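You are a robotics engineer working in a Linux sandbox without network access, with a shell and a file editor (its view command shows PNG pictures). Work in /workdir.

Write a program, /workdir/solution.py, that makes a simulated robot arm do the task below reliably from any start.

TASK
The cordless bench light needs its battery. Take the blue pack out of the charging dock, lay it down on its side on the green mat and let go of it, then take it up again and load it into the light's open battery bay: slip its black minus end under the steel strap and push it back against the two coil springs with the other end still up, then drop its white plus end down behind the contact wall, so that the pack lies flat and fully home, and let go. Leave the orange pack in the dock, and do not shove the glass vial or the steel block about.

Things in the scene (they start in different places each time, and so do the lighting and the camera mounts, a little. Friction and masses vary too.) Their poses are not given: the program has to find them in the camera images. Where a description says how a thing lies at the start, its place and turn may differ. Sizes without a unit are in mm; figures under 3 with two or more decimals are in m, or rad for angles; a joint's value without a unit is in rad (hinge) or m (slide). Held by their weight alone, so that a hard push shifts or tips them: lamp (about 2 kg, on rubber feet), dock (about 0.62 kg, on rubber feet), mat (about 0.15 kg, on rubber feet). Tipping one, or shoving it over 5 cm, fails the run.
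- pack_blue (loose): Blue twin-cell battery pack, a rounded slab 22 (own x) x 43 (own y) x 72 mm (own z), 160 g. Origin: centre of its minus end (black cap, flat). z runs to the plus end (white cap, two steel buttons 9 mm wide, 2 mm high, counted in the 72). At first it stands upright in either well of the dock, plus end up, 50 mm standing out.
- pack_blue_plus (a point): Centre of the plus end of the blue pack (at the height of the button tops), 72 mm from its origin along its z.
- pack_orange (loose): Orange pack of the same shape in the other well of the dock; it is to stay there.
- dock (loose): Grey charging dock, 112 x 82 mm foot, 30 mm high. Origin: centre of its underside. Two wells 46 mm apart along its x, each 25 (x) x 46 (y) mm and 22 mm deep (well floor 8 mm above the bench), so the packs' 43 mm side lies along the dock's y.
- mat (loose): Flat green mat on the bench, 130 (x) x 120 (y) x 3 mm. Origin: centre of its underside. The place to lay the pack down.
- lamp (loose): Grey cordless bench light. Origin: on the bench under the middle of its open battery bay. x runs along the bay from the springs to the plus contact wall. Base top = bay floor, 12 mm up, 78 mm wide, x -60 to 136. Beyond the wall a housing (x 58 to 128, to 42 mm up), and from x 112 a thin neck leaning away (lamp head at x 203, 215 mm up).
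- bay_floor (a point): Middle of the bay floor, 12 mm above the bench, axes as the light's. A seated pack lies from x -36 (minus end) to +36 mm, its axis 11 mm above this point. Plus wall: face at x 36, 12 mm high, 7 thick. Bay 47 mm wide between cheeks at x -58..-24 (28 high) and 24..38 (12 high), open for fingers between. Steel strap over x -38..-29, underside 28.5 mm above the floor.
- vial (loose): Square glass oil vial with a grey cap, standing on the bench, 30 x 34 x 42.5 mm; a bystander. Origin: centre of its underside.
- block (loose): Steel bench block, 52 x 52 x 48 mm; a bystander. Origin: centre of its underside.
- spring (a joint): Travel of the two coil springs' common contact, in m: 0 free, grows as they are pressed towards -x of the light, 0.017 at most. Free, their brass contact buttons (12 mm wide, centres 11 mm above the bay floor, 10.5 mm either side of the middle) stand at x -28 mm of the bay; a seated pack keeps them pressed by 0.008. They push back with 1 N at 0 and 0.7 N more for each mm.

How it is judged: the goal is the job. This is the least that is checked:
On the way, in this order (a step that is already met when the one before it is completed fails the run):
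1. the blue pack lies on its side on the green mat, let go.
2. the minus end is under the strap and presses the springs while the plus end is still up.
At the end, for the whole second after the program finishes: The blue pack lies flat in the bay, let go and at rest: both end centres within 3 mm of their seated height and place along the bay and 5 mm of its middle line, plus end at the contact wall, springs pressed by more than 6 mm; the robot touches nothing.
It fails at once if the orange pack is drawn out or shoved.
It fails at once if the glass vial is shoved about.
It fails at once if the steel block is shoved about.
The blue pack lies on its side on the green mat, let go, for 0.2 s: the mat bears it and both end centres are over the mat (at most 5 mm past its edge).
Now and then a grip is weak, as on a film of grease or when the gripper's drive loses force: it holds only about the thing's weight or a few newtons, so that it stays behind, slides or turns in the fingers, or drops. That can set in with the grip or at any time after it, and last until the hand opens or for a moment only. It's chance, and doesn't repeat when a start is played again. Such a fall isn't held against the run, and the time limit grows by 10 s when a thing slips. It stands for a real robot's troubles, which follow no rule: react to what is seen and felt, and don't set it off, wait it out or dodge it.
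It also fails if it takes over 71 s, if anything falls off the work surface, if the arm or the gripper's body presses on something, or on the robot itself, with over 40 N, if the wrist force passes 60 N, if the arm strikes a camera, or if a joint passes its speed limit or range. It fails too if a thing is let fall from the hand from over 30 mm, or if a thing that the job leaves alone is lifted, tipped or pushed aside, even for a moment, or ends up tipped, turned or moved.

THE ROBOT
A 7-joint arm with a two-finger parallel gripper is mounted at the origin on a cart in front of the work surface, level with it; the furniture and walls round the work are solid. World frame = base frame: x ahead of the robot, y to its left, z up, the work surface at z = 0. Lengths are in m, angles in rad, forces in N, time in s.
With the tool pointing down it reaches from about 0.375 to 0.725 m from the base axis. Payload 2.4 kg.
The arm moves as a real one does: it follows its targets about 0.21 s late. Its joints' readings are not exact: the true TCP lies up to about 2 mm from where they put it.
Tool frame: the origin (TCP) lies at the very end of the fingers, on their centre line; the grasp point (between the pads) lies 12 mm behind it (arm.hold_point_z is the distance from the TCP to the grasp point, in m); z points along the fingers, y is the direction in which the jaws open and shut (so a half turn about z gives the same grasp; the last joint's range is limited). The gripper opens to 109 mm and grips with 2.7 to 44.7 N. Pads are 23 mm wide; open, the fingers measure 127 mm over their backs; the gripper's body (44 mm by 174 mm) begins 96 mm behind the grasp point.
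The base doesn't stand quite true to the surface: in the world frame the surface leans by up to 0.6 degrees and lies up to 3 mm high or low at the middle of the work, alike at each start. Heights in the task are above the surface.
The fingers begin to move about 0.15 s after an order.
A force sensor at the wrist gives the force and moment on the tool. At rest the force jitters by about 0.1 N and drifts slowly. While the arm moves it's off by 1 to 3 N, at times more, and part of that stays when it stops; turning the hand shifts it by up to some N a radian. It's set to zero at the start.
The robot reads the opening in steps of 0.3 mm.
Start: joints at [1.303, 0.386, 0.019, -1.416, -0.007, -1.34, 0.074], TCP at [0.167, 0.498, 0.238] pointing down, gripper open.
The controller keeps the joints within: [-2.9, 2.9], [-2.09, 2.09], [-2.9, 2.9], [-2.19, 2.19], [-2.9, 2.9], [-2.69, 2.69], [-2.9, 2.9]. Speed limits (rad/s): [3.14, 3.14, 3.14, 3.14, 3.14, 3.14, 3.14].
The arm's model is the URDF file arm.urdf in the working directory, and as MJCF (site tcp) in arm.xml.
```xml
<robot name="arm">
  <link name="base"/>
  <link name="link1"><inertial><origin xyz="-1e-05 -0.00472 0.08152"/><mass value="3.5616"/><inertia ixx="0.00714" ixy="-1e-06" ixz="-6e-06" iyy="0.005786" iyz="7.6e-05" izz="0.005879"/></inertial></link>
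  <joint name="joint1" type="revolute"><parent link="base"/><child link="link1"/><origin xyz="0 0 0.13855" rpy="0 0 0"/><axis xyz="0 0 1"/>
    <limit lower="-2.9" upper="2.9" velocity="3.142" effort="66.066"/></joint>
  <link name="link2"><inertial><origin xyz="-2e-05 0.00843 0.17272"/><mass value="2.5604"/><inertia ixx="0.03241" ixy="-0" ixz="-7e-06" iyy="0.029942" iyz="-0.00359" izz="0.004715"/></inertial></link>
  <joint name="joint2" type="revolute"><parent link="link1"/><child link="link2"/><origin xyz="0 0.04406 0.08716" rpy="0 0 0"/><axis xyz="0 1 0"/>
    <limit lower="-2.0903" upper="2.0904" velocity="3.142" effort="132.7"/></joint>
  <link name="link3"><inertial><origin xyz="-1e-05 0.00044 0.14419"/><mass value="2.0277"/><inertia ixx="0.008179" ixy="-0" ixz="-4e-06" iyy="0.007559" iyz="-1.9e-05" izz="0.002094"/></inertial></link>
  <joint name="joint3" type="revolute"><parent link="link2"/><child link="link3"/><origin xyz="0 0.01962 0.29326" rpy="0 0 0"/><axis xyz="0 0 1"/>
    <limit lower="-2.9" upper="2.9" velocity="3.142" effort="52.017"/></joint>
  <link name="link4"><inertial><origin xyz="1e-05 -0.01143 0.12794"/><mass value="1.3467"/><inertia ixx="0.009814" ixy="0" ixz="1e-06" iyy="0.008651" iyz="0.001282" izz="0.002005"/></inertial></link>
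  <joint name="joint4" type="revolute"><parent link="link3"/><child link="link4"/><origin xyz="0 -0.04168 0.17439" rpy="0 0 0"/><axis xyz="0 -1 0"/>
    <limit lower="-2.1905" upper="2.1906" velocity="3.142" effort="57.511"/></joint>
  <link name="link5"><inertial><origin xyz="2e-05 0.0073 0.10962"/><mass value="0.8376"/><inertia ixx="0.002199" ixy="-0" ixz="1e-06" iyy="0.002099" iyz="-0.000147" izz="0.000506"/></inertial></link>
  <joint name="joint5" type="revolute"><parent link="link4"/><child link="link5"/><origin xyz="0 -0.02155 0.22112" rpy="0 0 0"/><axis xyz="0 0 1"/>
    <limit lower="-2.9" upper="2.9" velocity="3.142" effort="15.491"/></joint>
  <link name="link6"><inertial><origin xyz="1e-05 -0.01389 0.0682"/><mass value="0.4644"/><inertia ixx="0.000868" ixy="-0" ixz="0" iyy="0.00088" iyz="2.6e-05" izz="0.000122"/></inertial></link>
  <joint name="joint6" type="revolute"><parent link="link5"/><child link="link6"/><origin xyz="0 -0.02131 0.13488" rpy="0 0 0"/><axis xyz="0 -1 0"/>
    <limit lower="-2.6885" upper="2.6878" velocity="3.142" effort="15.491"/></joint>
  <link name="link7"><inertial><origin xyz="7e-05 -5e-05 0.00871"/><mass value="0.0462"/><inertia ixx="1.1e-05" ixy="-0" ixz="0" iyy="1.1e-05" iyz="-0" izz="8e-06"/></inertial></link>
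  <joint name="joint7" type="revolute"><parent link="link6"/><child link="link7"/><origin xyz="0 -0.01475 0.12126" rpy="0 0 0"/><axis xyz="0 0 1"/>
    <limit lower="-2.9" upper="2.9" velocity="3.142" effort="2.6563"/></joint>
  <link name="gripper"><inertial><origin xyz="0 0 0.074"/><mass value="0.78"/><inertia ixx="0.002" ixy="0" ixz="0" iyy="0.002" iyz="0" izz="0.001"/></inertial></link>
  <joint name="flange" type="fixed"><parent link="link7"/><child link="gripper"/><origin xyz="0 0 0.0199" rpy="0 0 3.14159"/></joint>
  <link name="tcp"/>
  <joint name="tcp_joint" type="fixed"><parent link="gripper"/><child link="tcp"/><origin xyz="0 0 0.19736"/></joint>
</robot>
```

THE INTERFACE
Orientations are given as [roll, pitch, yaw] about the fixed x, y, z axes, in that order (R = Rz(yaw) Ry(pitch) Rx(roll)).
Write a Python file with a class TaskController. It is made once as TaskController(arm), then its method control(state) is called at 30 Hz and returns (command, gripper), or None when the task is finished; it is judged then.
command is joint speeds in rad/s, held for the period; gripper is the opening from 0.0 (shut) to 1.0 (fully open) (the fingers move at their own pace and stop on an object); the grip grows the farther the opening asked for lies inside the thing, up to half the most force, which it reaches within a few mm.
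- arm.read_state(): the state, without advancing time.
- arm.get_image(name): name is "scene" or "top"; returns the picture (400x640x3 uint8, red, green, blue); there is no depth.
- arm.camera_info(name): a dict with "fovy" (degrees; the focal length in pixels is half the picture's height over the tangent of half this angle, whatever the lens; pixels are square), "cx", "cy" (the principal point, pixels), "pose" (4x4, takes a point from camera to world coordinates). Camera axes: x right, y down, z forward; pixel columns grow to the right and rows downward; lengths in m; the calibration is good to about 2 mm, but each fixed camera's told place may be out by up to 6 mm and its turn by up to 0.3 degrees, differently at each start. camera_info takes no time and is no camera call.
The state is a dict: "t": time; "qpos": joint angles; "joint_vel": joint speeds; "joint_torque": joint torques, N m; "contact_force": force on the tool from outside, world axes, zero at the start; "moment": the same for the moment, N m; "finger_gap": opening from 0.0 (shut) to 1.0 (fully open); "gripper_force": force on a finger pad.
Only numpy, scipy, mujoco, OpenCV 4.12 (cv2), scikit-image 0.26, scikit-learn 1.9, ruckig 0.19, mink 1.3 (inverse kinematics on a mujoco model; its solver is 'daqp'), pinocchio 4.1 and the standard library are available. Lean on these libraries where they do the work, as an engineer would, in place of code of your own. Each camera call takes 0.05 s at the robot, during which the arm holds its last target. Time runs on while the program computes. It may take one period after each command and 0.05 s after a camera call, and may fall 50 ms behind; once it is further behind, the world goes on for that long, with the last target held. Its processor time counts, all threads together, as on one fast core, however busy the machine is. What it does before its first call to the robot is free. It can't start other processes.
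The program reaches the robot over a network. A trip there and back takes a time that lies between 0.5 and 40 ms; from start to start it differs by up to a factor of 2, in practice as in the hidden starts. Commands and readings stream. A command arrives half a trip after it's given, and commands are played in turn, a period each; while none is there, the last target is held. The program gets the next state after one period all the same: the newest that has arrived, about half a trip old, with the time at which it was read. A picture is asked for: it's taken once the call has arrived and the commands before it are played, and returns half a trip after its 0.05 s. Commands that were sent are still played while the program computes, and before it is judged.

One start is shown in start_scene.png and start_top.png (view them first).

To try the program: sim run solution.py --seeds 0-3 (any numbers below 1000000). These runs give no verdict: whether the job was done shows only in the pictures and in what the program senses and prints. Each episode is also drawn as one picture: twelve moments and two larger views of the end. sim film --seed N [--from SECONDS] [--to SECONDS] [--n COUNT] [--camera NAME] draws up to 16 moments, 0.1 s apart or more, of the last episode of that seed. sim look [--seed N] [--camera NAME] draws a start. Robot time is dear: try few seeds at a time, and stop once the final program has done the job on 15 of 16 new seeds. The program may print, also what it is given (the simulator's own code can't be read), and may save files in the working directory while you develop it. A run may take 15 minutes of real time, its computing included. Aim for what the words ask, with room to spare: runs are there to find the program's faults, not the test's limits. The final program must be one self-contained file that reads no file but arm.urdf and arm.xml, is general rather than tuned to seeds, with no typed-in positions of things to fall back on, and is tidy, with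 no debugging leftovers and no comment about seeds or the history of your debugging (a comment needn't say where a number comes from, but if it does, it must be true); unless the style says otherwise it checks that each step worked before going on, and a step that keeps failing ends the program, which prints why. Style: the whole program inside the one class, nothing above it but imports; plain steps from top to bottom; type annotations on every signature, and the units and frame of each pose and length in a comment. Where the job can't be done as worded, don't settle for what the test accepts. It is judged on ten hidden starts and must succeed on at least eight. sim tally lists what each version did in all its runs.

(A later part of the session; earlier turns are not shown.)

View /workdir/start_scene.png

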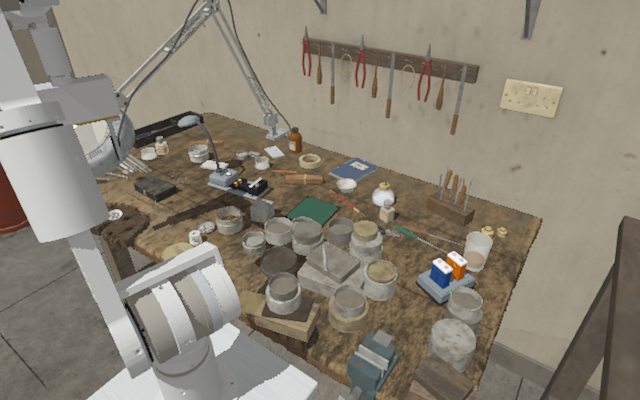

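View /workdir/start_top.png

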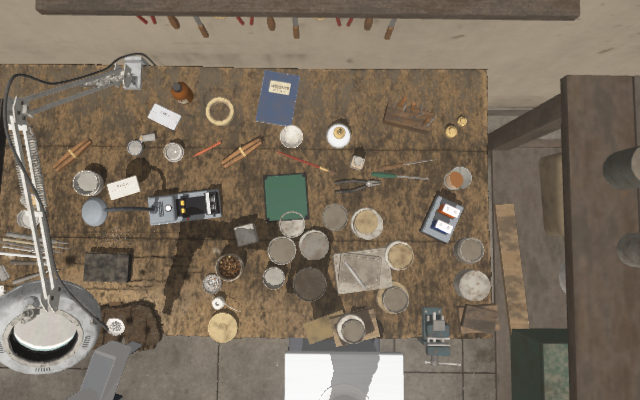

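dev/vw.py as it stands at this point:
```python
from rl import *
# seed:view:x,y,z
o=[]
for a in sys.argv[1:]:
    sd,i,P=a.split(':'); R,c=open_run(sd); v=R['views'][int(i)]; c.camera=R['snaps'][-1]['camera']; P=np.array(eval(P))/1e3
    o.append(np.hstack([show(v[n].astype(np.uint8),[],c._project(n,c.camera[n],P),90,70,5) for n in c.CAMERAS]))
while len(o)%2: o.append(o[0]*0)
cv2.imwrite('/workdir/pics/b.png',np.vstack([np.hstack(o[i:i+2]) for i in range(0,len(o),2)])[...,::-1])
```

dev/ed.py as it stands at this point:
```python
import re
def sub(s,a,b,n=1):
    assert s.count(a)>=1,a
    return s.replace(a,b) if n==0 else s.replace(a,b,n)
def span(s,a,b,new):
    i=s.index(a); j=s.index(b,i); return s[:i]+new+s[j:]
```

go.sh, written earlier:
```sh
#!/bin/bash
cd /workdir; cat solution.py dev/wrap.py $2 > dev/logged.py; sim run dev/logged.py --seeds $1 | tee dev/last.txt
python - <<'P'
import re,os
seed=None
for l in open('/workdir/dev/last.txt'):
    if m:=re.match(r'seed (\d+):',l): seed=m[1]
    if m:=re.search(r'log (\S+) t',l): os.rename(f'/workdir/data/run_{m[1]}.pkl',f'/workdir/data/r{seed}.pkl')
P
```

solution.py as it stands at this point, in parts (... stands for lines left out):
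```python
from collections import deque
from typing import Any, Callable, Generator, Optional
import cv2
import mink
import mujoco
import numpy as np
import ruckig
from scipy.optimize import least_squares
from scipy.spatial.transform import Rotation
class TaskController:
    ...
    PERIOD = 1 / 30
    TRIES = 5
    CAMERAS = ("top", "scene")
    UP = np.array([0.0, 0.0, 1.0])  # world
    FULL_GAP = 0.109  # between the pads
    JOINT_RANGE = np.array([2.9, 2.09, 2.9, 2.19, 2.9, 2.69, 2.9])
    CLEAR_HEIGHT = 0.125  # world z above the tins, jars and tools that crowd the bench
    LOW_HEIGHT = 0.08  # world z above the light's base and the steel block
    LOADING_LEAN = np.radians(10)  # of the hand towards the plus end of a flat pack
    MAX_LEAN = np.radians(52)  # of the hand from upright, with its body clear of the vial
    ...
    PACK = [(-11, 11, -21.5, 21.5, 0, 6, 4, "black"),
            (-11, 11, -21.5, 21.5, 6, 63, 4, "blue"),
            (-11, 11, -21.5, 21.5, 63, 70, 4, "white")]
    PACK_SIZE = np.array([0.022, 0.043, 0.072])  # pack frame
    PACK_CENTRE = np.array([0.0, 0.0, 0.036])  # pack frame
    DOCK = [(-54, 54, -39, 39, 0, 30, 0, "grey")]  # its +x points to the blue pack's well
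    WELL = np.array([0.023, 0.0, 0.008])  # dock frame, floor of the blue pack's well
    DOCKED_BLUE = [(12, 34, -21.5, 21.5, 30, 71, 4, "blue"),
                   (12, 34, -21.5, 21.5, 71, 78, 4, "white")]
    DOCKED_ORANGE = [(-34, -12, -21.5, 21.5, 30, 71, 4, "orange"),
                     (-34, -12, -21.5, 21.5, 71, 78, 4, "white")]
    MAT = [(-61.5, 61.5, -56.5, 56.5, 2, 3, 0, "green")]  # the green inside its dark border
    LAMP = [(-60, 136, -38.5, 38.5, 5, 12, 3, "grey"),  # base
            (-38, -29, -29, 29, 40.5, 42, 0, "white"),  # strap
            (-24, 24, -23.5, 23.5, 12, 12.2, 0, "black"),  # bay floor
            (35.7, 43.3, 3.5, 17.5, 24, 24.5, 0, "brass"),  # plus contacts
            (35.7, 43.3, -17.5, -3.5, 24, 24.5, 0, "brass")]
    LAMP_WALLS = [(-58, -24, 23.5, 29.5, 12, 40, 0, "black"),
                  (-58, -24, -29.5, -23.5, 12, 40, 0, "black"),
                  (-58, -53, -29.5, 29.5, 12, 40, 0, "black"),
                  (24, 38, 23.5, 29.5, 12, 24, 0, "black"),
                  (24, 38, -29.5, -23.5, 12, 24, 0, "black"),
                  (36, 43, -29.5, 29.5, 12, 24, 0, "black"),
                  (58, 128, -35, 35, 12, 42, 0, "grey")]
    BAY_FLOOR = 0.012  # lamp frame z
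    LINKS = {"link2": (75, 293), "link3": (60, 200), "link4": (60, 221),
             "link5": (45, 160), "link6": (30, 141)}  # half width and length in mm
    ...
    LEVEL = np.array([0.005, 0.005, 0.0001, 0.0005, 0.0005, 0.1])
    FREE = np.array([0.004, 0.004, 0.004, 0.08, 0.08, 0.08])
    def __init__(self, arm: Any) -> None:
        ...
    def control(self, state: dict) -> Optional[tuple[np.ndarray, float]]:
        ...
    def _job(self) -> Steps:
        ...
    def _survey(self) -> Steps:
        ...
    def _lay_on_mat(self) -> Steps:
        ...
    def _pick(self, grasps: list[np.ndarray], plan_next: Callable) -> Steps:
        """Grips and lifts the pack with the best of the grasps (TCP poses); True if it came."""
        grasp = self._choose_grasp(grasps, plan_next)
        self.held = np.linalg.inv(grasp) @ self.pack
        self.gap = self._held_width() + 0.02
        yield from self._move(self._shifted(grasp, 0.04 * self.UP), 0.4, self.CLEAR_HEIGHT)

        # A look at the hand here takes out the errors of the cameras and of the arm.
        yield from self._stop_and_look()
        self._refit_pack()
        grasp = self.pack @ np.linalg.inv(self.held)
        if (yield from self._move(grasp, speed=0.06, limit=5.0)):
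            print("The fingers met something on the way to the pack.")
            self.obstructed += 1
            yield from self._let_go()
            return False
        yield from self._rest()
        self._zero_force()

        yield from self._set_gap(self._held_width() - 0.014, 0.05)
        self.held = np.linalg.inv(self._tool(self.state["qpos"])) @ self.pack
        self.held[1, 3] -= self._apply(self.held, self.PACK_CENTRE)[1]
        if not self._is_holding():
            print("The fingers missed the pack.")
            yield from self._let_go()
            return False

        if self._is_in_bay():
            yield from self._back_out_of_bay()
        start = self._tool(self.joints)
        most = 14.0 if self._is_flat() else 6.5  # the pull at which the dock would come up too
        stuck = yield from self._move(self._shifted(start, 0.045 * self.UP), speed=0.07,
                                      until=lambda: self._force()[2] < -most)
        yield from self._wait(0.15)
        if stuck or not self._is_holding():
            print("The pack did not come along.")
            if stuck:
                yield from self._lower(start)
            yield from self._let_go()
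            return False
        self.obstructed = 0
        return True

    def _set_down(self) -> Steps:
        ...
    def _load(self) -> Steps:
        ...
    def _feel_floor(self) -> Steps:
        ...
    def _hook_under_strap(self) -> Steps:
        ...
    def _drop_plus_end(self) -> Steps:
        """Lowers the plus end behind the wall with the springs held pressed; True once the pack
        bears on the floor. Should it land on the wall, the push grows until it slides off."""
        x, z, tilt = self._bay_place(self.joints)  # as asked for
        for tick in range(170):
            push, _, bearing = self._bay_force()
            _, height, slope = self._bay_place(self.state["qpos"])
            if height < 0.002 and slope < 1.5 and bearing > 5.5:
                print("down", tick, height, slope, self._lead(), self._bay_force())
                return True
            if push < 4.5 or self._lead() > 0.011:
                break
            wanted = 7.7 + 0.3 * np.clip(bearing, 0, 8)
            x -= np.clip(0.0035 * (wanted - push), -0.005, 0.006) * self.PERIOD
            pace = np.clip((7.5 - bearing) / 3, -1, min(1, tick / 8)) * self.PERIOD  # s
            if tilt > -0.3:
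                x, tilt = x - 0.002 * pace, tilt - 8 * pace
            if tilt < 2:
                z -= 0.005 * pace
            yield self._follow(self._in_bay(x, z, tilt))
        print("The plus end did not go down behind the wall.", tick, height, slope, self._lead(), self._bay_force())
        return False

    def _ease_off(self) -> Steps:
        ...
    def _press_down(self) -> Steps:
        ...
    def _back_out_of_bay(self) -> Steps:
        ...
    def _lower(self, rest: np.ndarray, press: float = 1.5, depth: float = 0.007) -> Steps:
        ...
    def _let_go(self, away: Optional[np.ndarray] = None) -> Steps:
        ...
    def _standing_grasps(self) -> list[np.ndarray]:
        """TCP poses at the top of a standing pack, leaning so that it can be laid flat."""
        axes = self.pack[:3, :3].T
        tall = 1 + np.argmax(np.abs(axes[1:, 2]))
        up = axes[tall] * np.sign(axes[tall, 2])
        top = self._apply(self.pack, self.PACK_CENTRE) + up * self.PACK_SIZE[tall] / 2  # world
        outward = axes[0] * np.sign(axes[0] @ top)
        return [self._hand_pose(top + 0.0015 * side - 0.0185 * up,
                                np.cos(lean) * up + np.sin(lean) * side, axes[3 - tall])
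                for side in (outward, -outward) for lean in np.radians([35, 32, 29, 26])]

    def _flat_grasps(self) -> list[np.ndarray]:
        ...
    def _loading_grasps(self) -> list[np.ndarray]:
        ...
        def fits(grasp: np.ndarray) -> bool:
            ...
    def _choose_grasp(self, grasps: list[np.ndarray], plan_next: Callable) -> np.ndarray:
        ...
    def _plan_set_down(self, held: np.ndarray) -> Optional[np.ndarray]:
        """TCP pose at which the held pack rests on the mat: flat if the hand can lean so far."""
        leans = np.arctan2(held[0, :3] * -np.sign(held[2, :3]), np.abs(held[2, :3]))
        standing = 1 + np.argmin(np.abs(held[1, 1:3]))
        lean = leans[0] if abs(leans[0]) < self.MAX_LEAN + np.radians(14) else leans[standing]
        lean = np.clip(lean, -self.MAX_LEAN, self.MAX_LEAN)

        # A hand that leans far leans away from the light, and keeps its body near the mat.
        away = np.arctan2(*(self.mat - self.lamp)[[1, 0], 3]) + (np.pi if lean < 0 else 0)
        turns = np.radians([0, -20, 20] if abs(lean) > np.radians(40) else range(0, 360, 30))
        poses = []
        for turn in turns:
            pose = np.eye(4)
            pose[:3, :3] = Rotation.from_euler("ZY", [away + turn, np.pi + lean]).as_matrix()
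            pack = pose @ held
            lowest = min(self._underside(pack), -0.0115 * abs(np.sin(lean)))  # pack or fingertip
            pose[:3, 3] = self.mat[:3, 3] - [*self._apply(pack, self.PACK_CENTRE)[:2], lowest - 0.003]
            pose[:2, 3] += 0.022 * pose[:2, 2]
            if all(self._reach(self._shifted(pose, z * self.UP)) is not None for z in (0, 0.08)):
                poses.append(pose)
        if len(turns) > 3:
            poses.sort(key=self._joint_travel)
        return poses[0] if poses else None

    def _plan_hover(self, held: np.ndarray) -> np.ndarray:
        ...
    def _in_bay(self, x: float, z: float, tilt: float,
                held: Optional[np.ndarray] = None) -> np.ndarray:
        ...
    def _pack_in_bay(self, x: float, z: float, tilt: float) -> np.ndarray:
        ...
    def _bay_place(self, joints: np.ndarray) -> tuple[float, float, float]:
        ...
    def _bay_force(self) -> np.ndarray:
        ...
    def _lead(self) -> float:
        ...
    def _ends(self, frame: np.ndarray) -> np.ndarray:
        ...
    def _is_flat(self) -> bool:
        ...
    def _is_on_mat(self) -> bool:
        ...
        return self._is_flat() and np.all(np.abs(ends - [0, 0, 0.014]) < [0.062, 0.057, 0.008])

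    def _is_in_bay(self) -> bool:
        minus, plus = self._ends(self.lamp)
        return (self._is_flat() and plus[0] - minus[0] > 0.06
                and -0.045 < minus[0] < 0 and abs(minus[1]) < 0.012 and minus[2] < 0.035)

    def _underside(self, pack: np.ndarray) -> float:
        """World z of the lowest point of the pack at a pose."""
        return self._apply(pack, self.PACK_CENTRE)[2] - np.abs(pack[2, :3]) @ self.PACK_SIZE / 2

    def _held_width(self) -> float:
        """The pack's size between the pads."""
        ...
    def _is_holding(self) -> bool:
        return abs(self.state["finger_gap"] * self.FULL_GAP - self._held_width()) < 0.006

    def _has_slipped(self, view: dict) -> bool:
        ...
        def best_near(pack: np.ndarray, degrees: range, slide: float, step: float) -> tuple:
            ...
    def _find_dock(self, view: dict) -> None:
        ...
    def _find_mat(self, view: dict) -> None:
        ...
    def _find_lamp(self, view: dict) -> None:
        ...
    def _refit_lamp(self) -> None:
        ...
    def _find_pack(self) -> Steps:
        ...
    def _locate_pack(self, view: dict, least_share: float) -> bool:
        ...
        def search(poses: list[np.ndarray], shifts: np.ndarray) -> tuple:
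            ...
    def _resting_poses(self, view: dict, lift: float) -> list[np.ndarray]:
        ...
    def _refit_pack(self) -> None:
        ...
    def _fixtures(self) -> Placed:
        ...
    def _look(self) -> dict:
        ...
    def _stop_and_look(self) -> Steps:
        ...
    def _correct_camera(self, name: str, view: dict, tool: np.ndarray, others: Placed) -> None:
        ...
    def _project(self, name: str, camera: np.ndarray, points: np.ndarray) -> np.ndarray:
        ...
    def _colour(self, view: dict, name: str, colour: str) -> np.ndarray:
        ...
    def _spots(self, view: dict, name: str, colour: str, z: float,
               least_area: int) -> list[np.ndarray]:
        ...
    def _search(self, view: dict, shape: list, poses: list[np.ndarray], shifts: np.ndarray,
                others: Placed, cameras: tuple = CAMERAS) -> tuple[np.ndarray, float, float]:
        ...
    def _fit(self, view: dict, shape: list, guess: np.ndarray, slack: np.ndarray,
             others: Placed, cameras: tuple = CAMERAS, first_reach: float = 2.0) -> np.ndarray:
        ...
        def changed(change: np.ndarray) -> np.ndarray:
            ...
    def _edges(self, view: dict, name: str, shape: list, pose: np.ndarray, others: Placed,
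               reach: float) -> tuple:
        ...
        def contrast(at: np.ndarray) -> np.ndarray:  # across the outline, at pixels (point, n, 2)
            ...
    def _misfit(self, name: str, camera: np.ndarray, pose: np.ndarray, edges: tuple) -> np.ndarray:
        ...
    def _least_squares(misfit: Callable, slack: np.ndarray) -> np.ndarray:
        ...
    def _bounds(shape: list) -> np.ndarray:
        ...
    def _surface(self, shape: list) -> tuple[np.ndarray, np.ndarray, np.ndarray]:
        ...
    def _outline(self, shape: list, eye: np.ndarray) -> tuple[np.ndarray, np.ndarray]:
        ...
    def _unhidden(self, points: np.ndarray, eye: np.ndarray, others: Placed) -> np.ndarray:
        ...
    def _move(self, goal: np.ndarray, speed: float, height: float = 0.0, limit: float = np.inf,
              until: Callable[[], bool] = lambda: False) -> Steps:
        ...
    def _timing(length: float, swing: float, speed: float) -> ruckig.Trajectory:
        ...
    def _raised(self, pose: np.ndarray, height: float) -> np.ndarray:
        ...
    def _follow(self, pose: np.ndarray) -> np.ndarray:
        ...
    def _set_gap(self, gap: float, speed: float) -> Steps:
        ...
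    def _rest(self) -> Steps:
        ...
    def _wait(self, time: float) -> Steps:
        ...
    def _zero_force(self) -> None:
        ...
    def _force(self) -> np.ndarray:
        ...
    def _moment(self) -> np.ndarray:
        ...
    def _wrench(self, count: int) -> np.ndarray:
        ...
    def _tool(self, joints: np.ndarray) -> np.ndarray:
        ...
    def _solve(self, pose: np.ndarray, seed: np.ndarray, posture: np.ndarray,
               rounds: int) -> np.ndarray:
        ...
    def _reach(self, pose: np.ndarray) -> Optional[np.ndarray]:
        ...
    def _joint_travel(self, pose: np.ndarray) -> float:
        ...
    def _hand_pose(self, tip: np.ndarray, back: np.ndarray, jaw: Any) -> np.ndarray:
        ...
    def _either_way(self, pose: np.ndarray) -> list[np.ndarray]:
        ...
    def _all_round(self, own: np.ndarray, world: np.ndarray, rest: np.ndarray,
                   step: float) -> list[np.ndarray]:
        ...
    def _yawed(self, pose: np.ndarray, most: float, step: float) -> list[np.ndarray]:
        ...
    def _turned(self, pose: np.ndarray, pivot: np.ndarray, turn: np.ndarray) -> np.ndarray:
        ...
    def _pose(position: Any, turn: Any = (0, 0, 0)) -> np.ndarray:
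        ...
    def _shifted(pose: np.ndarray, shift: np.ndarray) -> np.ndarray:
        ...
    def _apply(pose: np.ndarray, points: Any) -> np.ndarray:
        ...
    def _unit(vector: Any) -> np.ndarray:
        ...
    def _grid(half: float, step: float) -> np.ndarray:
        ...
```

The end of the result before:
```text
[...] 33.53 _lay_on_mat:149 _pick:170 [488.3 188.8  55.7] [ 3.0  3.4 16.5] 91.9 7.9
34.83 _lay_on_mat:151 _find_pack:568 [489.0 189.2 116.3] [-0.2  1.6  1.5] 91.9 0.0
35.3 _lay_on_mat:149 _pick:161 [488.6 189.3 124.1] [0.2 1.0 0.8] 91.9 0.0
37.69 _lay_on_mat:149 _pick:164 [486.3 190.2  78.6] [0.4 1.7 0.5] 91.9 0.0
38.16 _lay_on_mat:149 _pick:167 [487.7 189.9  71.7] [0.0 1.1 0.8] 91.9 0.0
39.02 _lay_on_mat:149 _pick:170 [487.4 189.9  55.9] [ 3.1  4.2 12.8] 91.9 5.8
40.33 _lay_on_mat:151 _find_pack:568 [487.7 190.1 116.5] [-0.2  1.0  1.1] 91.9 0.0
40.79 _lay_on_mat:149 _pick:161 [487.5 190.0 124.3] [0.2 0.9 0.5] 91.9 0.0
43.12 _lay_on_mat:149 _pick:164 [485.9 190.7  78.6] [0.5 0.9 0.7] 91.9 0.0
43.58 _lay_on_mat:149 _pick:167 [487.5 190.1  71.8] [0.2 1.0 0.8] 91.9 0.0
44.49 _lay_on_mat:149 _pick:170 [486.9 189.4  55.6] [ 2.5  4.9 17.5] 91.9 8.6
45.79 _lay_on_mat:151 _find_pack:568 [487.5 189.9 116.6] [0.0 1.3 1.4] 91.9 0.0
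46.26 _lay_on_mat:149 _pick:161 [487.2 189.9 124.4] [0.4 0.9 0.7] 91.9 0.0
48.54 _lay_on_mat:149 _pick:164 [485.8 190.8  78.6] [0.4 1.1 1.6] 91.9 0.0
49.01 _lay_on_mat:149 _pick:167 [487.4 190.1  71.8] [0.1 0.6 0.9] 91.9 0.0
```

```bash
cd /workdir && python dev/rl.py 8 t 9.2 12 3;  python dev/vw.py 8:3:520,200,40 8:4:520,200,40 8:6:520,200,40 8:8:520,200,40
```

View /workdir/pics/b.png

```text
9.28 ['_set_down:207'] [ 502.0 -208.3  131.4] e [-5.9  2.8 32.5] F [ 0.0  3.1 -0.8] M [-11.4 -58.0  -2.0] 43.0 22.3
9.38 ['_set_down:207'] [ 499.6 -207.5  145.2] e [-5.1  5.0 28.9] F [ 0.9  2.2 -0.3] M [-10.8 -56.6  -2.6] 43.0 22.3
9.48 ['_set_down:207'] [ 497.1 -206.6  158.7] e [-2.4 13.2 19.3] F [-0.5  2.7 -1.1] M [-10.6 -54.2  -2.1] 43.0 22.3
9.58 ['_set_down:207'] [ 495.5 -203.2  168.8] e [ 1.0 26.8  9.7] F [-0.3  2.0  0.1] M [-13.8 -50.0   0.1] 43.0 22.3
9.68 ['_set_down:207'] [ 496.1 -195.2  175.0] e [ 3.2 43.9  3.5] F [-0.4  0.9  0.1] M [-19.8 -55.9   1.4] 43.0 8.1
9.78 ['_set_down:207'] [ 497.1 -180.1  177.7] e [ 5.8 60.8  0.8] F [0.5 1.2 0.2] M [-20.4 -51.8   0.8] 43.2 3.5
9.88 ['_set_down:207'] [ 499.5 -157.9  178.4] e [ 7.3 73.3  0.1] F [ 0.4  0.6 -0.1] M [-25.8 -50.4  -0.4] 43.2 3.4
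9.98 ['_set_down:207'] [ 502.8 -129.6  178.5] e [ 7.9 79.8  0.0] F [ 0.5 -0.1 -1.1] M [-28.5 -48.4   0.4] 43.2 3.5
10.08 ['_set_down:207'] [506.5 -97.7 178.3] e [ 8.2 82.7  0.2] F [-0.2  1.0 -0.7] M [-32.2 -46.3  -2.1] 43.2 3.5
10.18 ['_set_down:207'] [510.0 -65.3 177.9] e [ 8.6 85.1  0.6] F [-1.1  0.4 -1.4] M [-35.3 -41.3  -2.1] 43.2 3.0
10.28 ['_set_down:207'] [513.8 -31.0 177.6] e [ 8.7 85.5  0.9] F [0.5 1.6 1.0] M [-47.4 -38.6   1.8] 43.2 2.0
10.38 ['_set_down:207'] [517.7   3.8 177.5] e [ 8.6 85.5  1.0] F [ 0.5  1.5 -1.5] M [-48.6 -39.3  -2.2] 43.2 1.3
10.48 ['_set_down:207'] [521.6  38.7 177.3] e [ 8.5 83.5  1.1] F [-1.0 -0.3 -3.6] M [-54.4 -32.5   0.7] 43.0 1.3
10.58 ['_set_down:207'] [525.4  73.1 177.2] e [ 7.7 75.8  1.3] F [ 0.0 -0.1 -2.1] M [-65.6 -33.2   3.1] 43.2 1.3
10.68 ['_set_down:207'] [528.9 105.6 177.4] e [ 6.5 61.9 -0.5] F [-0.0  1.7 -2.4] M [-61.2 -28.8  -0.7] 43.2 1.7
10.78 ['_set_down:207'] [531.6 134.2 177.4] e [ 6.5 44.2 -8.2] F [ 1.1 -0.3 -3.7] M [-67.5 -25.7   0.6] 43.2 1.7
10.88 ['_set_down:207'] [533.8 156.6 175.6] e [  7.7  26.0 -22.7] F [ 0.2  1.2 -3.4] M [-59.7 -22.7  -0.4] 43.2 1.6
10.98 ['_set_down:207'] [536.9 169.6 170.2] e [  8.7  14.6 -39.0] F [-0.1  0.8 -2.0] M [-61.1 -19.5   0.8] 43.2 1.4
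11.08 ['_set_down:207'] [540.6 176.9 157.3] e [  9.2   8.7 -47.9] F [ 0.4 -0.3 -2.9] M [-66.5 -18.0   1.3] 43.2 1.4
11.18 ['_set_down:207'] [544.7 180.8 139.1] e [  8.3   5.9 -46.5] F [ 0.5  0.1 -2.6] M [-71.0 -18.8  -0.3] 43.0 1.0
11.28 ['_set_down:207'] [548.7 183.6 120.5] e [  5.9   3.6 -36.1] F [ 1.7  0.8 -0.4] M [-49.0 -13.6   1.6] 43.0 0.0
11.38 ['_set_down:207'] [551.8 185.5 103.9] e [  3.1   1.8 -21.3] F [ 1.3 -1.2 -2.1] M [-51.5 -14.1   0.3] 43.0 0.0
11.48 ['_rest:939'] [553.4 186.5  92.8] e [  1.5   0.8 -10.2] F [ 1.3 -0.4 -2.2] M [-51.3 -14.2  -0.4] 43.0 0.0
11.58 ['_rest:939'] [554.2 186.9  87.2] e [ 0.7  0.4 -4.6] F [ 1.3  0.1 -1.4] M [-50.7 -14.6   1.3] 43.0 0.0
11.68 ['_rest:939'] [554.6 187.1  84.7] e [ 0.2  0.2 -2.1] F [ 1.0 -0.2 -1.5] M [-49.3 -12.9   0.9] 43.0 0.0
11.78 ['_rest:939'] [554.8 187.3  83.7] e [ 0.0 -0.0 -1.1] F [ 1.0 -0.1 -1.2] M [-49.8 -13.4   0.9] 43.0 0.0
11.88 ['_rest:939'] [554.9 187.4  83.2] e [ 0.0 -0.1 -0.6] F [ 0.9 -0.1 -1.2] M [-48.6 -13.5   1.1] 43.0 0.0
```

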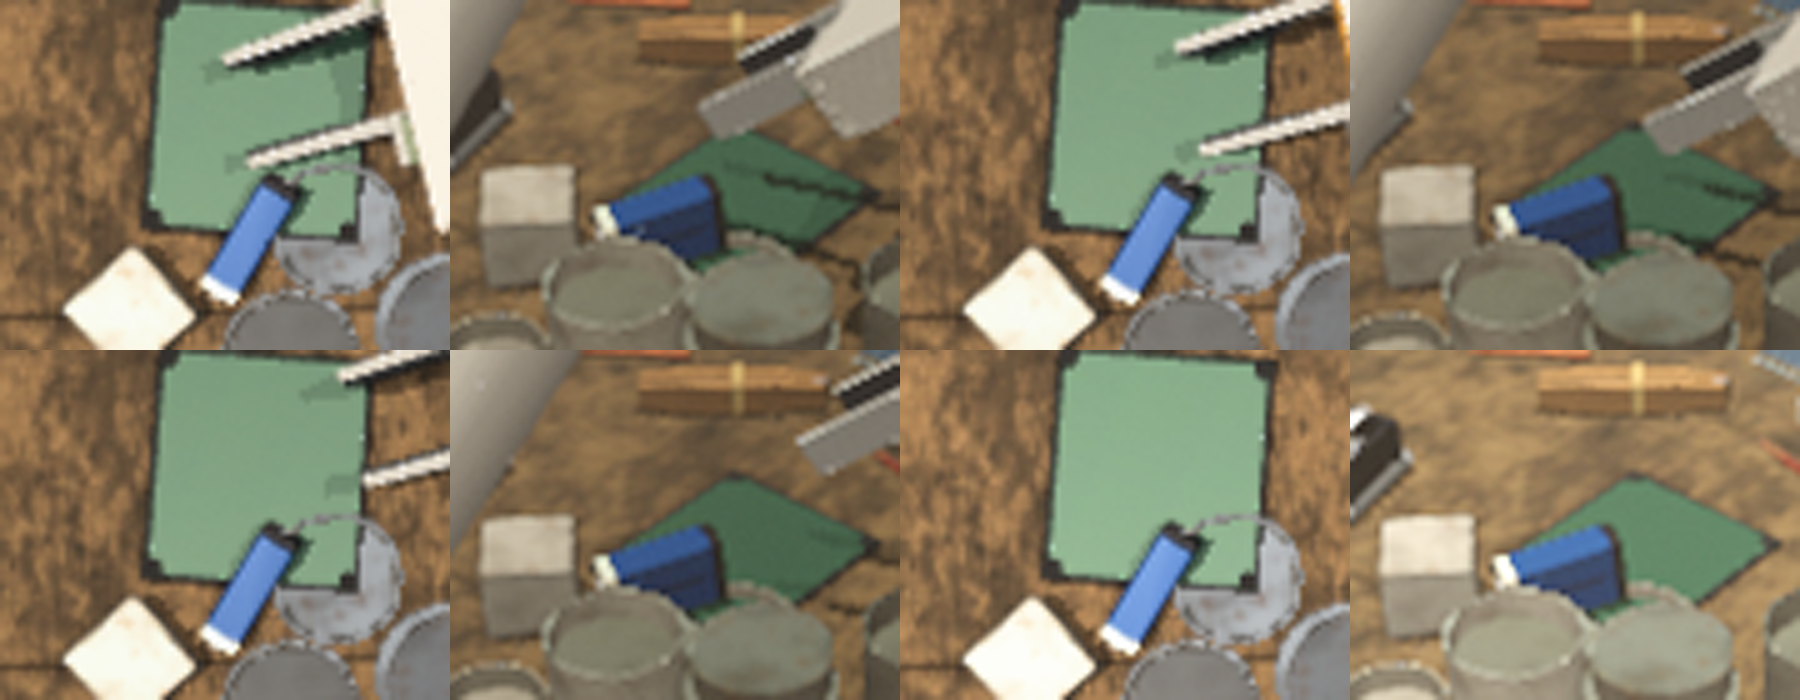

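```bash
cd /workdir && cat > dev/e7.py <<'E'
from ed import *
s=open('/workdir/solution.py').read()
s=span(s,'''        self.gap = self._held_width() + 0.02
        yield from self._move(self._shifted(grasp, 0.04''','''        # A look at the hand here''','''        strayed = self._has_strayed()  # then the hand feels its way down from above the clutter
        self.gap = self._held_width() + (0.014 if strayed else 0.02)
        above = self._raised(grasp, max(grasp[2, 3] + 0.04, 0.8 * self.CLEAR_HEIGHT * strayed), 0.0)
        yield from self._move(above, 0.4, self.CLEAR_HEIGHT)

''')
s=sub(s,"self._move(grasp, speed=0.06, limit=5.0)","self._move(grasp, speed=0.04 if strayed else 0.06, limit=5.0)")
s=sub(s,'''        above = self._raised(grasp, max(grasp[2, 3] + 0.04, 0.8 * self.CLEAR_HEIGHT * strayed), 0.0)
        yield from self._move(above, 0.4, self.CLEAR_HEIGHT)
''','''        above = max(0.04, 0.1 - grasp[2, 3]) if strayed else 0.04
        yield from self._move(self._shifted(grasp, above * self.UP), 0.4, self.CLEAR_HEIGHT)
''')
s=sub(s,"self._move(self._shifted(start, 0.045 * self.UP), speed=0.07,","self._move(self._shifted(start, (above + 0.005) * self.UP), speed=0.07,")
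s=span(s,'''        """TCP poses at the top of a standing pack''','''        axes = self.pack''','''        """TCP poses at the top of a standing pack, leaning so that it can be laid flat. One that
        has strayed and stands on its edge is pinched from above, which takes less room."""
''')
s=sub(s,'''        outward = axes[0] * np.sign(axes[0] @ top)
''','''        if tall == 1 and self._has_strayed():
            along = (0.0, 0.02, -0.02)[self.obstructed % 3]  # pack z, from the centre
            return [self._hand_pose(top + along * axes[2] - 0.02 * up, up, axes[0])]
        outward = axes[0] * np.sign(axes[0] @ top) * (-1) ** self.obstructed
''')
s=span(s,"        standing = 1 + np.argmin(np.abs(held[1, 1:3]))","        lean = np.clip(lean, -self.MAX",'''        free = np.flatnonzero(np.abs(held[1, :3]) < 0.7)  # the pack's axes that leaning can raise
        can_lie = 0 in free and abs(leans[0]) < self.MAX_LEAN + np.radians(14)
        lean = leans[0] if can_lie else min(leans[free], key=abs)
''')
s=sub(s,'''    def _underside(self''','''    def _has_strayed(self) -> bool:
        """Whether the pack is neither in its well, nor on the mat, nor in the bay."""
        in_well = np.linalg.norm(self._ends(self.dock)[0] - self.WELL) < 0.01
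        over_mat = np.all(np.abs(self._ends(self.mat)[:, :2]) < 0.06)
        return not (in_well or over_mat or self._is_in_bay())

    def _underside(self''')
s=sub(s,'''        return abs(self.state["finger_gap"] * self.FULL_GAP - self._held_width()) < 0.006
''','''        apart = abs(self.state["finger_gap"] * self.FULL_GAP - self._held_width()) < 0.006
        return apart and any(state["gripper_force"] > 0.2 for state in self.recent)
''')
open('/workdir/solution.py','w').write(s)
E
cd dev && python e7.py && cd .. 
(cat dev/loose.py; echo "WHERE='_set_down'; DELAY=0.6; OFF=0.12; LAST=2.3") > dev/x.py; dev/go.sh 8 dev/x.py 2>&1 | tail -40; python dev/sum.py 8;  python dev/rl.py 8 steps | sed -n 8,40p
```

```text
seed 8: ran (57.83 s, 1.98 s of it while the program computed)
  peaks (forces smoothed over 0.04 s; joint_speed as a share of its limit): {'wrist_N': 11.75, 'joint_speed': 0.77}
  printed:
    loosened 9.3917
    The pack dropped on the way to the mat.
    finds [(-30, 0.21), (12, 0.69), (10, 0.67)] [-323.   21.    0. -323.   21.   72.]
    finds [(-25, 0.26), (34, 0.92)] [-322.   21.    0. -322.   21.   72.]
    slip? 1.023 0.842
    mat rise 0.0012264411446150396
    finds [(-24, 0.27), (59, 0.82), (63, 0.84)] [-176.   -6.   14. -248.  -12.   14.]
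    slip? 1.0 0.874
    floor True -0.000499485983942019
    push 63 7.227507779839521 0.0003335580470401889 [ 7.22750778 -0.87441068  3.42078031]
    down 54 -0.00026131998332886396 1.4954151593045615 -0.0030414754560100996 [ 9.64559281 -1.03082149  7.34488988]
    wall True -0.03574351408625955 -0.036858750043620554 [2.57151733 0.34020111 5.42359368]
    finds [(49, 0.84), (41, 0.79), (52, 0.87)] [-38.   0.  23.  34.   0.  27.]
    The pack is seated in the bay.
    log 0.45344 t 56.0
seed 8 drawn, picture: /workdir/pics/film_23_8.png
1 run
8 lamp slid [-0.1 -0.1] orange [-0.1  0.1] mat [ 1.3 -0.8] torque res [3.0 6.7 2.5 3.2] lamp [506.8 409.9] maxq [1.8 2.3] q4 -0.82
7.56 _lay_on_mat:149 _pick:189 [ 505.7 -209.4   67.1] [0.1 2.1 0.9] 43.0 22.3
8.62 _lay_on_mat:149 _pick:191 [ 505.8 -209.6  108.5] [ 0.1  2.3 -0.2] 43.0 22.3
8.76 _lay_on_mat:150 _set_down:209 [ 505.7 -209.6  110.9] [ 0.1  2.5 -0.8] 43.0 22.3
11.43 _lay_on_mat:150 _set_down:211 [553.0 186.0  95.9] [ 0.8  0.4 -1.8] 43.0 0.0
11.93 _lay_on_mat:150 _set_down:214 [554.8 187.3  83.1] [ 0.9 -0.1 -1.4] 36.1 0.0
13.73 _lay_on_mat:151 _find_pack:582 [555.3 186.2 120.1] [ 0.4  0.0 -1.6] 62.9 0.0
14.2 _lay_on_mat:151 _find_pack:589 [554.8 187.2 124.9] [ 0.9 -0.0 -1.7] 62.9 0.0
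16.88 _lay_on_mat:151 _find_pack:591 [137.7 395.5 236.1] [ 0.1  1.1 -0.1] 62.9 0.0
17.35 _lay_on_mat:149 _pick:163 [130.0 398.7 237.7] [ 0.3  0.3 -0.1] 62.9 0.0
20.02 _lay_on_mat:149 _pick:166 [538.8  89.8 102.7] [1.1 2.6 0.9] 57.0 0.0
20.49 _lay_on_mat:149 _pick:169 [539.7  89.7 100.2] [0.7 2.6 0.9] 57.0 0.0
22.1 _lay_on_mat:149 _pick:174 [539.7  90.0  59.6] [0.5 2.4 0.8] 57.0 0.0
22.57 _lay_on_mat:149 _pick:177 [539.7  90.0  57.9] [0.8 2.6 1.0] 57.0 0.0
23.47 _lay_on_mat:149 _pick:189 [539.6  90.0  57.9] [0.7 2.4 1.2] 43.0 22.3
24.57 _lay_on_mat:149 _pick:191 [539.9  89.6 101.6] [ 0.9  2.6 -0.8] 43.0 22.3
24.7 _lay_on_mat:150 _set_down:209 [539.8  89.8 103.9] [ 0.9  2.4 -1.1] 43.0 22.3
27.7 _lay_on_mat:150 _set_down:211 [554.1 184.7  94.7] [ 0.6 -0.1 -3.4] 43.0 22.2
28.17 _lay_on_mat:150 _set_down:218 [554.6 187.3  83.1] [ 1.0 -0.2 -3.0] 43.0 22.2
30.8 _lay_on_mat:150 _set_down:225 [554.9 187.1  23.8] [ 1.1 -1.6 -0.9] 43.0 22.3
32.57 _lay_on_mat:151 _find_pack:582 [569.1 118.7  73.6] [ 1.2 -0.0 -1.9] 62.9 0.0
33.03 _pick:163 _move:916 [568.9 120.4  79.4] [ 0.9 -0.2 -1.5] 62.9 0.0
36.88 _pick:166 _stop_and_look:677 [550.9 201.3  61.1] [ 0.5  2.9 -0.0] 62.9 0.0
37.34 _pick:169 _move:916 [552.0 201.6  53.3] [1.1 3.0 0.3] 62.9 0.0
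38.55 _pick:174 _rest:953 [549.8 201.4  15.7] [ 1.6  3.2 -0.3] 62.9 0.0
39.02 _pick:177 _set_gap:948 [549.8 201.4  13.0] [1.2 2.8 0.4] 62.9 0.0
39.75 _pick:177 _set_gap:949 [550.1 201.4  12.9] [1.4 2.9 0.5] 43.0 22.3
40.05 _pick:189 _move:916 [550.0 201.5  12.9] [1.4 3.0 0.6] 43.0 22.3
41.12 _pick:191 _wait:962 [549.9 201.2  54.4] [ 1.0  3.0 -1.2] 43.0 22.3
41.25 _load:230 _move:916 [549.6 201.3  56.7] [ 1.0  3.2 -1.7] 43.0 22.3
43.98 _load:232 _stop_and_look:677 [502.3 439.5  70.9] [ 0.7 -0.0 -1.6] 43.0 22.3
44.45 _load:241 _feel_floor:248 [502.5 439.5  69.3] [ 0.8 -0.2 -1.5] 43.0 22.3
47.13 _load:241 _hook_under_strap:262 [503.1 430.5  32.4] [ 0.4 -0.4  1.8] 43.0 22.3
47.97 _load:241 _hook_under_strap:263 [502.4 429.0  33.2] [ 1.0  0.2 -1.8] 43.0 22.3
```

```bash
cd /workdir && python dev/rl.py 8 t 50 55 3
```

```text
50.00 ['_load:241'] [-29.6   1.9  13.9] e [-5.7  0.5 -1.6] F [ 4.3 -1.5  0.3] M [-12.5 -87.8   2.1] 43.0 22.3
50.10 ['_load:241'] [-31.0   1.6  13.6] e [-5.6  0.4 -1.4] F [ 4.9 -1.7  0.5] M [ -16.7 -105.7    1.4] 43.0 22.3
50.20 ['_load:241'] [-31.7   1.5  13.5] e [-5.8  0.3 -1.4] F [ 5.4 -1.4  1.5] M [ -14.7 -116.2    1.5] 43.0 22.3
50.30 ['_load:241'] [-32.4   1.4  13.3] e [-5.9  0.3 -1.4] F [ 6.2 -1.6  1.4] M [ -16.5 -123.8    1.1] 43.0 22.3
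50.40 ['_load:241'] [-32.9   1.3  13.2] e [-5.9  0.2 -1.4] F [ 6.5 -1.6  1.6] M [ -17.0 -131.6    1.0] 43.0 22.3
50.50 ['_load:241'] [-33.3   1.3  13.1] e [-6.1  0.2 -1.4] F [ 6.6 -1.8  1.7] M [ -16.0 -138.1    1.1] 43.0 22.3
50.60 ['_load:242'] [-33.7   1.2  13.0] e [-6.2  0.2 -1.4] F [ 6.9 -1.6  1.9] M [ -16.7 -142.3    2.3] 43.0 22.3
50.70 ['_load:242'] [-34.0   1.2  12.9] e [-6.4  0.2 -1.4] F [ 7.2 -1.8  1.8] M [ -17.7 -145.7    1.9] 43.0 22.3
50.80 ['_load:242'] [-34.4   1.1  12.8] e [-6.4  0.1 -1.7] F [ 7.3 -2.0  1.7] M [ -22.6 -154.0    1.8] 43.0 22.3
50.90 ['_load:242'] [-35.2   0.5  12.5] e [-6.0 -0.5 -1.3] F [ 7.6 -2.4  1.1] M [ -33.1 -165.3    4.5] 43.0 22.3
51.00 ['_load:242'] [-35.5   0.2  12.0] e [-6.0 -0.8 -1.3] F [ 8.1 -2.3  1.1] M [ -35.6 -171.1    5.5] 43.0 22.3
51.10 ['_load:242'] [-35.7   0.1  11.4] e [-6.0 -0.8 -1.3] F [ 8.3 -2.6  1.3] M [ -35.6 -173.2    5.4] 43.0 22.3
51.20 ['_load:242'] [-35.8   0.1  10.6] e [-6.0 -0.9 -1.3] F [ 8.4 -2.7  1.2] M [ -35.3 -176.0    4.9] 43.0 22.3
51.30 ['_load:242'] [-35.9   0.1   9.9] e [-6.0 -0.8 -1.3] F [ 8.3 -2.9  1.4] M [ -34.7 -177.0    5.9] 43.0 22.3
51.40 ['_load:242'] [-36.0   0.0   9.1] e [-6.1 -0.8 -1.3] F [ 8.8 -2.8  1.6] M [ -34.1 -179.0    5.0] 43.0 22.3
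51.50 ['_load:242'] [-36.1   0.0   8.3] e [-6.2 -0.9 -1.3] F [ 8.2 -2.8  1.7] M [ -32.9 -178.9    5.2] 43.0 22.3
51.60 ['_load:242'] [-36.2  -0.0   7.5] e [-6.3 -0.9 -1.3] F [ 8.5 -2.5  1.5] M [ -33.7 -181.1    5.1] 43.0 22.3
51.70 ['_load:242'] [-36.3  -0.0   6.7] e [-6.3 -0.9 -1.3] F [ 9.1 -2.8  1.8] M [ -30.7 -180.3    5.7] 43.0 22.3
51.80 ['_load:242'] [-36.5  -0.1   5.9] e [-6.2 -0.9 -1.3] F [ 8.4 -2.5  1.8] M [ -29.0 -181.1    5.1] 43.0 22.3
51.90 ['_load:242'] [-36.5  -0.1   5.1] e [-6.3 -0.9 -1.3] F [ 8.9 -2.7  2.6] M [ -27.1 -180.0    4.8] 43.0 22.3
52.00 ['_load:242'] [-36.7  -0.1   4.3] e [-6.4 -0.9 -1.4] F [ 8.8 -2.4  2.3] M [ -26.0 -178.6    5.1] 43.0 22.3
52.10 ['_load:242'] [-36.8  -0.1   3.5] e [-6.4 -0.8 -1.9] F [ 8.9 -2.5  2.6] M [ -24.6 -176.6    6.5] 43.0 22.3
52.20 ['_load:242'] [-36.9  -0.2   2.7] e [-6.5 -0.8 -2.3] F [ 8.8 -2.2  3.4] M [ -19.5 -175.2    5.9] 43.0 22.3
52.30 ['_load:242'] [-36.9  -0.2   2.0] e [-6.7 -0.8 -2.2] F [ 9.1 -1.9  4.7] M [ -11.5 -170.3    2.9] 43.0 22.3
52.40 ['_ease_off:314'] [-36.9  -0.3   1.3] e [-6.8 -0.8 -1.8] F [ 9.6 -1.7  6.3] M [  -1.4 -164.3   -0.6] 43.0 22.3
52.50 ['_ease_off:314'] [-36.9  -0.2   0.9] e [-6.6 -0.8 -1.5] F [ 9.5 -1.7  7.1] M [   3.7 -162.6   -3.3] 43.0 22.3
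52.60 ['_ease_off:314'] [-36.9  -0.2   0.7] e [-5.9 -0.8 -1.3] F [ 9.1 -1.3  7.4] M [   8.0 -161.0   -2.1] 43.0 22.3
52.70 ['_ease_off:314'] [-36.9  -0.1   0.5] e [-4.6 -0.8 -1.2] F [ 8.9 -1.2  7.4] M [  12.2 -163.0   -3.1] 43.0 22.3
52.80 ['_ease_off:314'] [-36.9  -0.0   0.4] e [-3.2 -0.7 -1.0] F [ 9.0 -1.0  6.9] M [  17.5 -163.7   -2.8] 43.0 22.3
52.90 ['_ease_off:314'] [-37.0   0.0   0.3] e [-1.8 -0.7 -0.9] F [ 8.5 -0.7  5.9] M [  24.1 -162.9   -2.1] 43.0 22.3
53.00 ['_ease_off:314'] [-37.0   0.1   0.2] e [-0.4 -0.7 -0.7] F [ 7.2 -0.7  5.6] M [  22.9 -144.8   -0.8] 43.0 22.3
53.10 ['_ease_off:314'] [-37.0   0.2   0.1] e [ 1.0 -0.7 -0.5] F [ 5.7 -0.6  5.1] M [  21.7 -123.7   -1.4] 43.0 22.3
53.20 ['_ease_off:314'] [-36.7   0.3  -0.0] e [ 2.0 -0.6 -0.3] F [ 4.8 -0.6  4.1] M [  20.3 -113.9   -1.6] 43.0 22.3
53.30 ['_ease_off:314'] [-35.8   0.3  -0.1] e [ 2.5 -0.6 -0.1] F [ 4.7 -0.6  3.8] M [  17.9 -109.6   -1.8] 43.0 22.3
53.40 ['_ease_off:314'] [-35.7   0.4  -0.2] e [ 3.9 -0.6  0.0] F [ 2.5 -0.5  3.6] M [ 19.5 -77.5  -0.9] 43.0 22.3
53.50 ['_let_go:361'] [-35.7   0.6  -0.4] e [ 3.8 -0.6 -0.0] F [ 0.4 -0.3  3.8] M [ 28.6 -34.4  -2.9] 43.0 22.3
53.60 ['_let_go:362'] [-35.7   0.6  -0.5] e [ 3.8 -0.6 -0.0] F [-0.4 -0.4  3.5] M [ 20.4 -19.6  -1.8] 43.0 22.3
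53.70 ['_let_go:362'] [-35.7   0.7  -0.5] e [ 3.8 -0.6 -0.0] F [-1.1 -0.2  3.7] M [26.9 -3.2 -2.6] 43.0 22.3
53.80 ['_let_go:362'] [-35.7   0.6  -0.5] e [ 3.8 -0.6 -0.0] F [-1.8  1.3  4.3] M [57.2 12.6 -3.1] 43.0 22.3
53.90 ['_let_go:362'] [-35.5   0.5  -0.4] e [ 3.6 -0.4  0.1] F [-2.3  1.5  1.7] M [50.2 28.8 -8.8] 43.2 1.2
54.00 ['_set_gap:949'] [-33.5  -0.6  -0.1] e [1.6 2.1 0.9] F [-0.0 -1.5 -0.2] M [ -6.8 -15.4   2.4] 48.9 0.0
54.10 ['_set_gap:949'] [-33.2  -0.5  -0.1] e [1.3 2.2 0.8] F [-0.3 -0.9  0.1] M [  0.9 -11.0   1.4] 56.4 0.0
54.20 ['_set_gap:949'] [-33.0  -0.4  -0.1] e [1.1 1.5 0.8] F [-0.6 -1.2  0.3] M [  0.9 -11.3   1.2] 62.0 0.0
54.30 ['_let_go:366'] [-32.5  -0.4  -0.1] e [0.6 0.8 0.7] F [-0.3 -1.0  0.2] M [  0.4 -10.8   2.4] 62.9 0.0
54.40 ['_let_go:366'] [-32.0  -0.3  -0.1] e [0.1 0.3 2.6] F [-0.2 -0.9  0.2] M [  0.5 -10.7   1.3] 62.9 0.0
54.50 ['_let_go:366'] [-31.3  -0.4  -0.1] e [-0.5 -0.4 10.7] F [-0.3 -0.9  0.1] M [ -0.1 -10.7   1.7] 62.9 0.0
54.60 ['_let_go:366'] [-29.9   0.7   0.1] e [-1.9 -1.8 25.1] F [-0.6 -1.1 -0.7] M [  0.4 -11.6   1.9] 62.9 0.0
54.70 ['_let_go:366'] [-29.0   8.1   0.8] e [-2.6 -1.7 36.6] F [-0.2 -1.1 -0.5] M [  0.1 -12.4   1.5] 62.9 0.0
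54.80 ['_let_go:366'] [-29.5  21.6   2.1] e [-1.9 -0.5 42.3] F [ 0.5 -1.1 -0.3] M [  0.7 -10.4   2.1] 62.9 0.0
54.90 ['_let_go:366'] [-30.2  38.3   3.7] e [-0.9  0.3 43.7] F [ 0.4 -1.1  0.2] M [-0.4 -7.0  0.6] 62.9 0.0
55.00 ['_let_go:366'] [-30.9  55.8   5.4] e [ 0.1  0.2 39.4] F [-0.5 -1.1  0.3] M [-0.5 -4.6  1.5] 62.9 0.0
```

```bash
cd /workdir && cat > dev/e8.py <<'E'
from ed import *
s=open('/workdir/solution.py').read()
s=sub(s,"            if push < 4.5 or self._lead() > 0.011:\n","            if push < 4.5 or self._lead() > 0.011 or (slope < 4 and bearing > 7.2):\n")
open('/workdir/solution.py','w').write(s)
E
cd dev && python e8.py && cd .. 
(cat dev/loose.py; echo "WHERE='_load'; DELAY=1.5; OFF=2; LAST=0.4") > dev/x.py; dev/go.sh 9 dev/x.py 2>&1 | tail -40; python dev/sum.py 9;  python dev/rl.py 9 steps | sed -n 20,50p
```

```text
seed 9: ran (59.81 s, 1.25 s of it while the program computed)
  peaks (forces smoothed over 0.04 s; joint_speed as a share of its limit): {'wrist_N': 11.28, 'joint_speed': 0.74}
  printed:
    slip? 1.0 0.886
    mat rise 0.002841799000435876
    finds [(-31, 0.19), (70, 0.88)] [-122.   22.   14. -193.   31.   14.]
    loosened 25.0583
    The pack dropped on the way to the light.
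    finds [(-36, 0.14), (61, 0.83), (63, 0.85)] [-111.  -25.   11.  -99.   46.   11.]
    slip? 1.013 0.881
    floor True -0.0007998229115197958
    push 64 7.209469397766511 0.0005609706575839604 [ 7.2094694  -0.65941107  3.15870445]
    down 54 -0.0002896280275610733 1.3783648303147638 -0.0020795774817174636 [ 9.20831372 -0.15932807  5.60186218]
    wall True -0.036353950801923184 -0.03723056805938162 [2.49224123 0.47353991 4.12675169]
    finds [(52, 0.88)] [-39.  -1.  23.  33.  -1.  30.]
    proud -0.000544561006399838
    The pack is seated in the bay.
    log 0.45219 t 58.5
seed 9 drawn, picture: /workdir/pics/film_24_9.png
1 run
9 lamp slid [0.3 0.3] orange [-0.9 -0.5] mat [ 0.3 -2.1] torque res [3.4 7.0 2.1 2.7] lamp [551.0 359.7] maxq [1.8 2.4] q4 -0.55
22.06 _pick:177 _set_gap:949 [551.2 197.6  11.5] [-1.2 -0.4  1.7] 43.0 22.3
22.36 _pick:189 _move:916 [551.2 197.6  11.5] [-1.2 -0.4  1.8] 43.0 22.3
23.43 _pick:191 _wait:962 [551.9 197.3  53.0] [-0.2  0.1 -1.4] 43.0 22.3
23.56 _load:230 _move:916 [551.7 197.5  55.4] [ 0.1  0.2 -1.2] 43.0 22.3
26.73 _load:232 _stop_and_look:677 [548.7 388.2  69.8] [-1.9 -0.3 -0.4] 28.9 0.0
27.19 _load:235 _let_go:361 [548.7 388.5  68.0] [-1.9  0.0  0.0] 28.9 0.0
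27.4 _load:235 _let_go:362 [548.7 388.5  68.0] [-1.9 -0.0  0.0] 28.9 0.0
28.17 _load:235 _let_go:366 [548.4 388.3  67.7] [-1.9  0.0  0.1] 62.9 0.0
29.0 _find_pack:582 _stop_and_look:677 [548.6 388.3 117.8] [-1.9 -0.5  0.4] 62.9 0.0
29.47 _pick:163 _move:916 [548.3 388.3 124.2] [-1.6 -0.3 -0.2] 62.9 0.0
32.37 _pick:166 _stop_and_look:677 [555.5 254.4 103.4] [-1.1 -0.7 -0.3] 57.0 0.0
32.83 _pick:169 _move:916 [555.9 254.7  99.8] [-0.8 -0.8 -0.1] 57.0 0.0
35.71 _pick:174 _rest:953 [555.3 254.5  10.6] [-1.0 -0.4 -0.2] 57.0 0.0
36.17 _pick:177 _set_gap:948 [555.3 254.6   8.6] [-1.0 -0.7 -0.1] 57.0 0.0
36.77 _pick:177 _set_gap:949 [554.9 255.8   8.5] [-0.9 -0.9 -0.6] 43.8 22.1
37.08 _pick:189 _move:916 [554.9 255.7   8.5] [-0.8 -0.6 -0.6] 43.8 22.0
38.88 _pick:191 _wait:962 [555.4 254.6 101.2] [-1.0 -0.6 -1.6] 43.5 22.0
39.01 _load:230 _move:916 [555.3 254.6 103.4] [-1.0 -0.6 -1.5] 43.5 22.0
41.31 _load:232 _stop_and_look:677 [547.8 387.9  75.7] [-2.1 -0.0 -1.8] 43.5 22.0
41.77 _load:241 _feel_floor:248 [548.4 388.3  68.1] [-1.9  0.1 -1.4] 43.5 22.0
44.46 _load:241 _hook_under_strap:262 [548.2 380.7  30.9] [-2.4 -0.5  1.3] 43.5 22.0
45.29 _load:241 _hook_under_strap:263 [546.7 378.7  31.4] [-1.6 -0.2 -1.4] 43.5 22.0
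45.76 _load:241 _hook_under_strap:269 [547.7 379.4  32.1] [-1.7 -0.1 -1.3] 43.5 22.0
47.92 _load:242 _drop_plus_end:306 [551.4 362.0  30.0] [-2.1  7.1  1.8] 43.5 22.1
49.73 _load:242 _ease_off:314 [550.7 360.5  20.5] [-3.1  9.0  4.5] 43.5 22.0
50.79 _load:243 _let_go:361 [550.7 361.6  20.0] [-2.6  2.1  3.1] 43.5 22.0
50.89 _load:243 _let_go:362 [550.7 361.6  20.0] [-2.9  0.4  3.5] 43.5 22.0
51.66 _load:243 _let_go:366 [551.6 365.2  18.5] [-1.6 -0.2  0.1] 62.9 0.0
52.62 _find_pack:582 _stop_and_look:677 [553.0 362.9 117.6] [-1.4 -0.4 -0.2] 62.9 0.0
53.16 _press_down:325 _move:916 [549.7 366.6 126.1] [-1.7 -0.1 -0.2] 62.9 0.0
54.17 _press_down:326 _lower:350 [548.4 376.1  83.0] [-1.6  0.4 -0.5] 11.9 0.0
```

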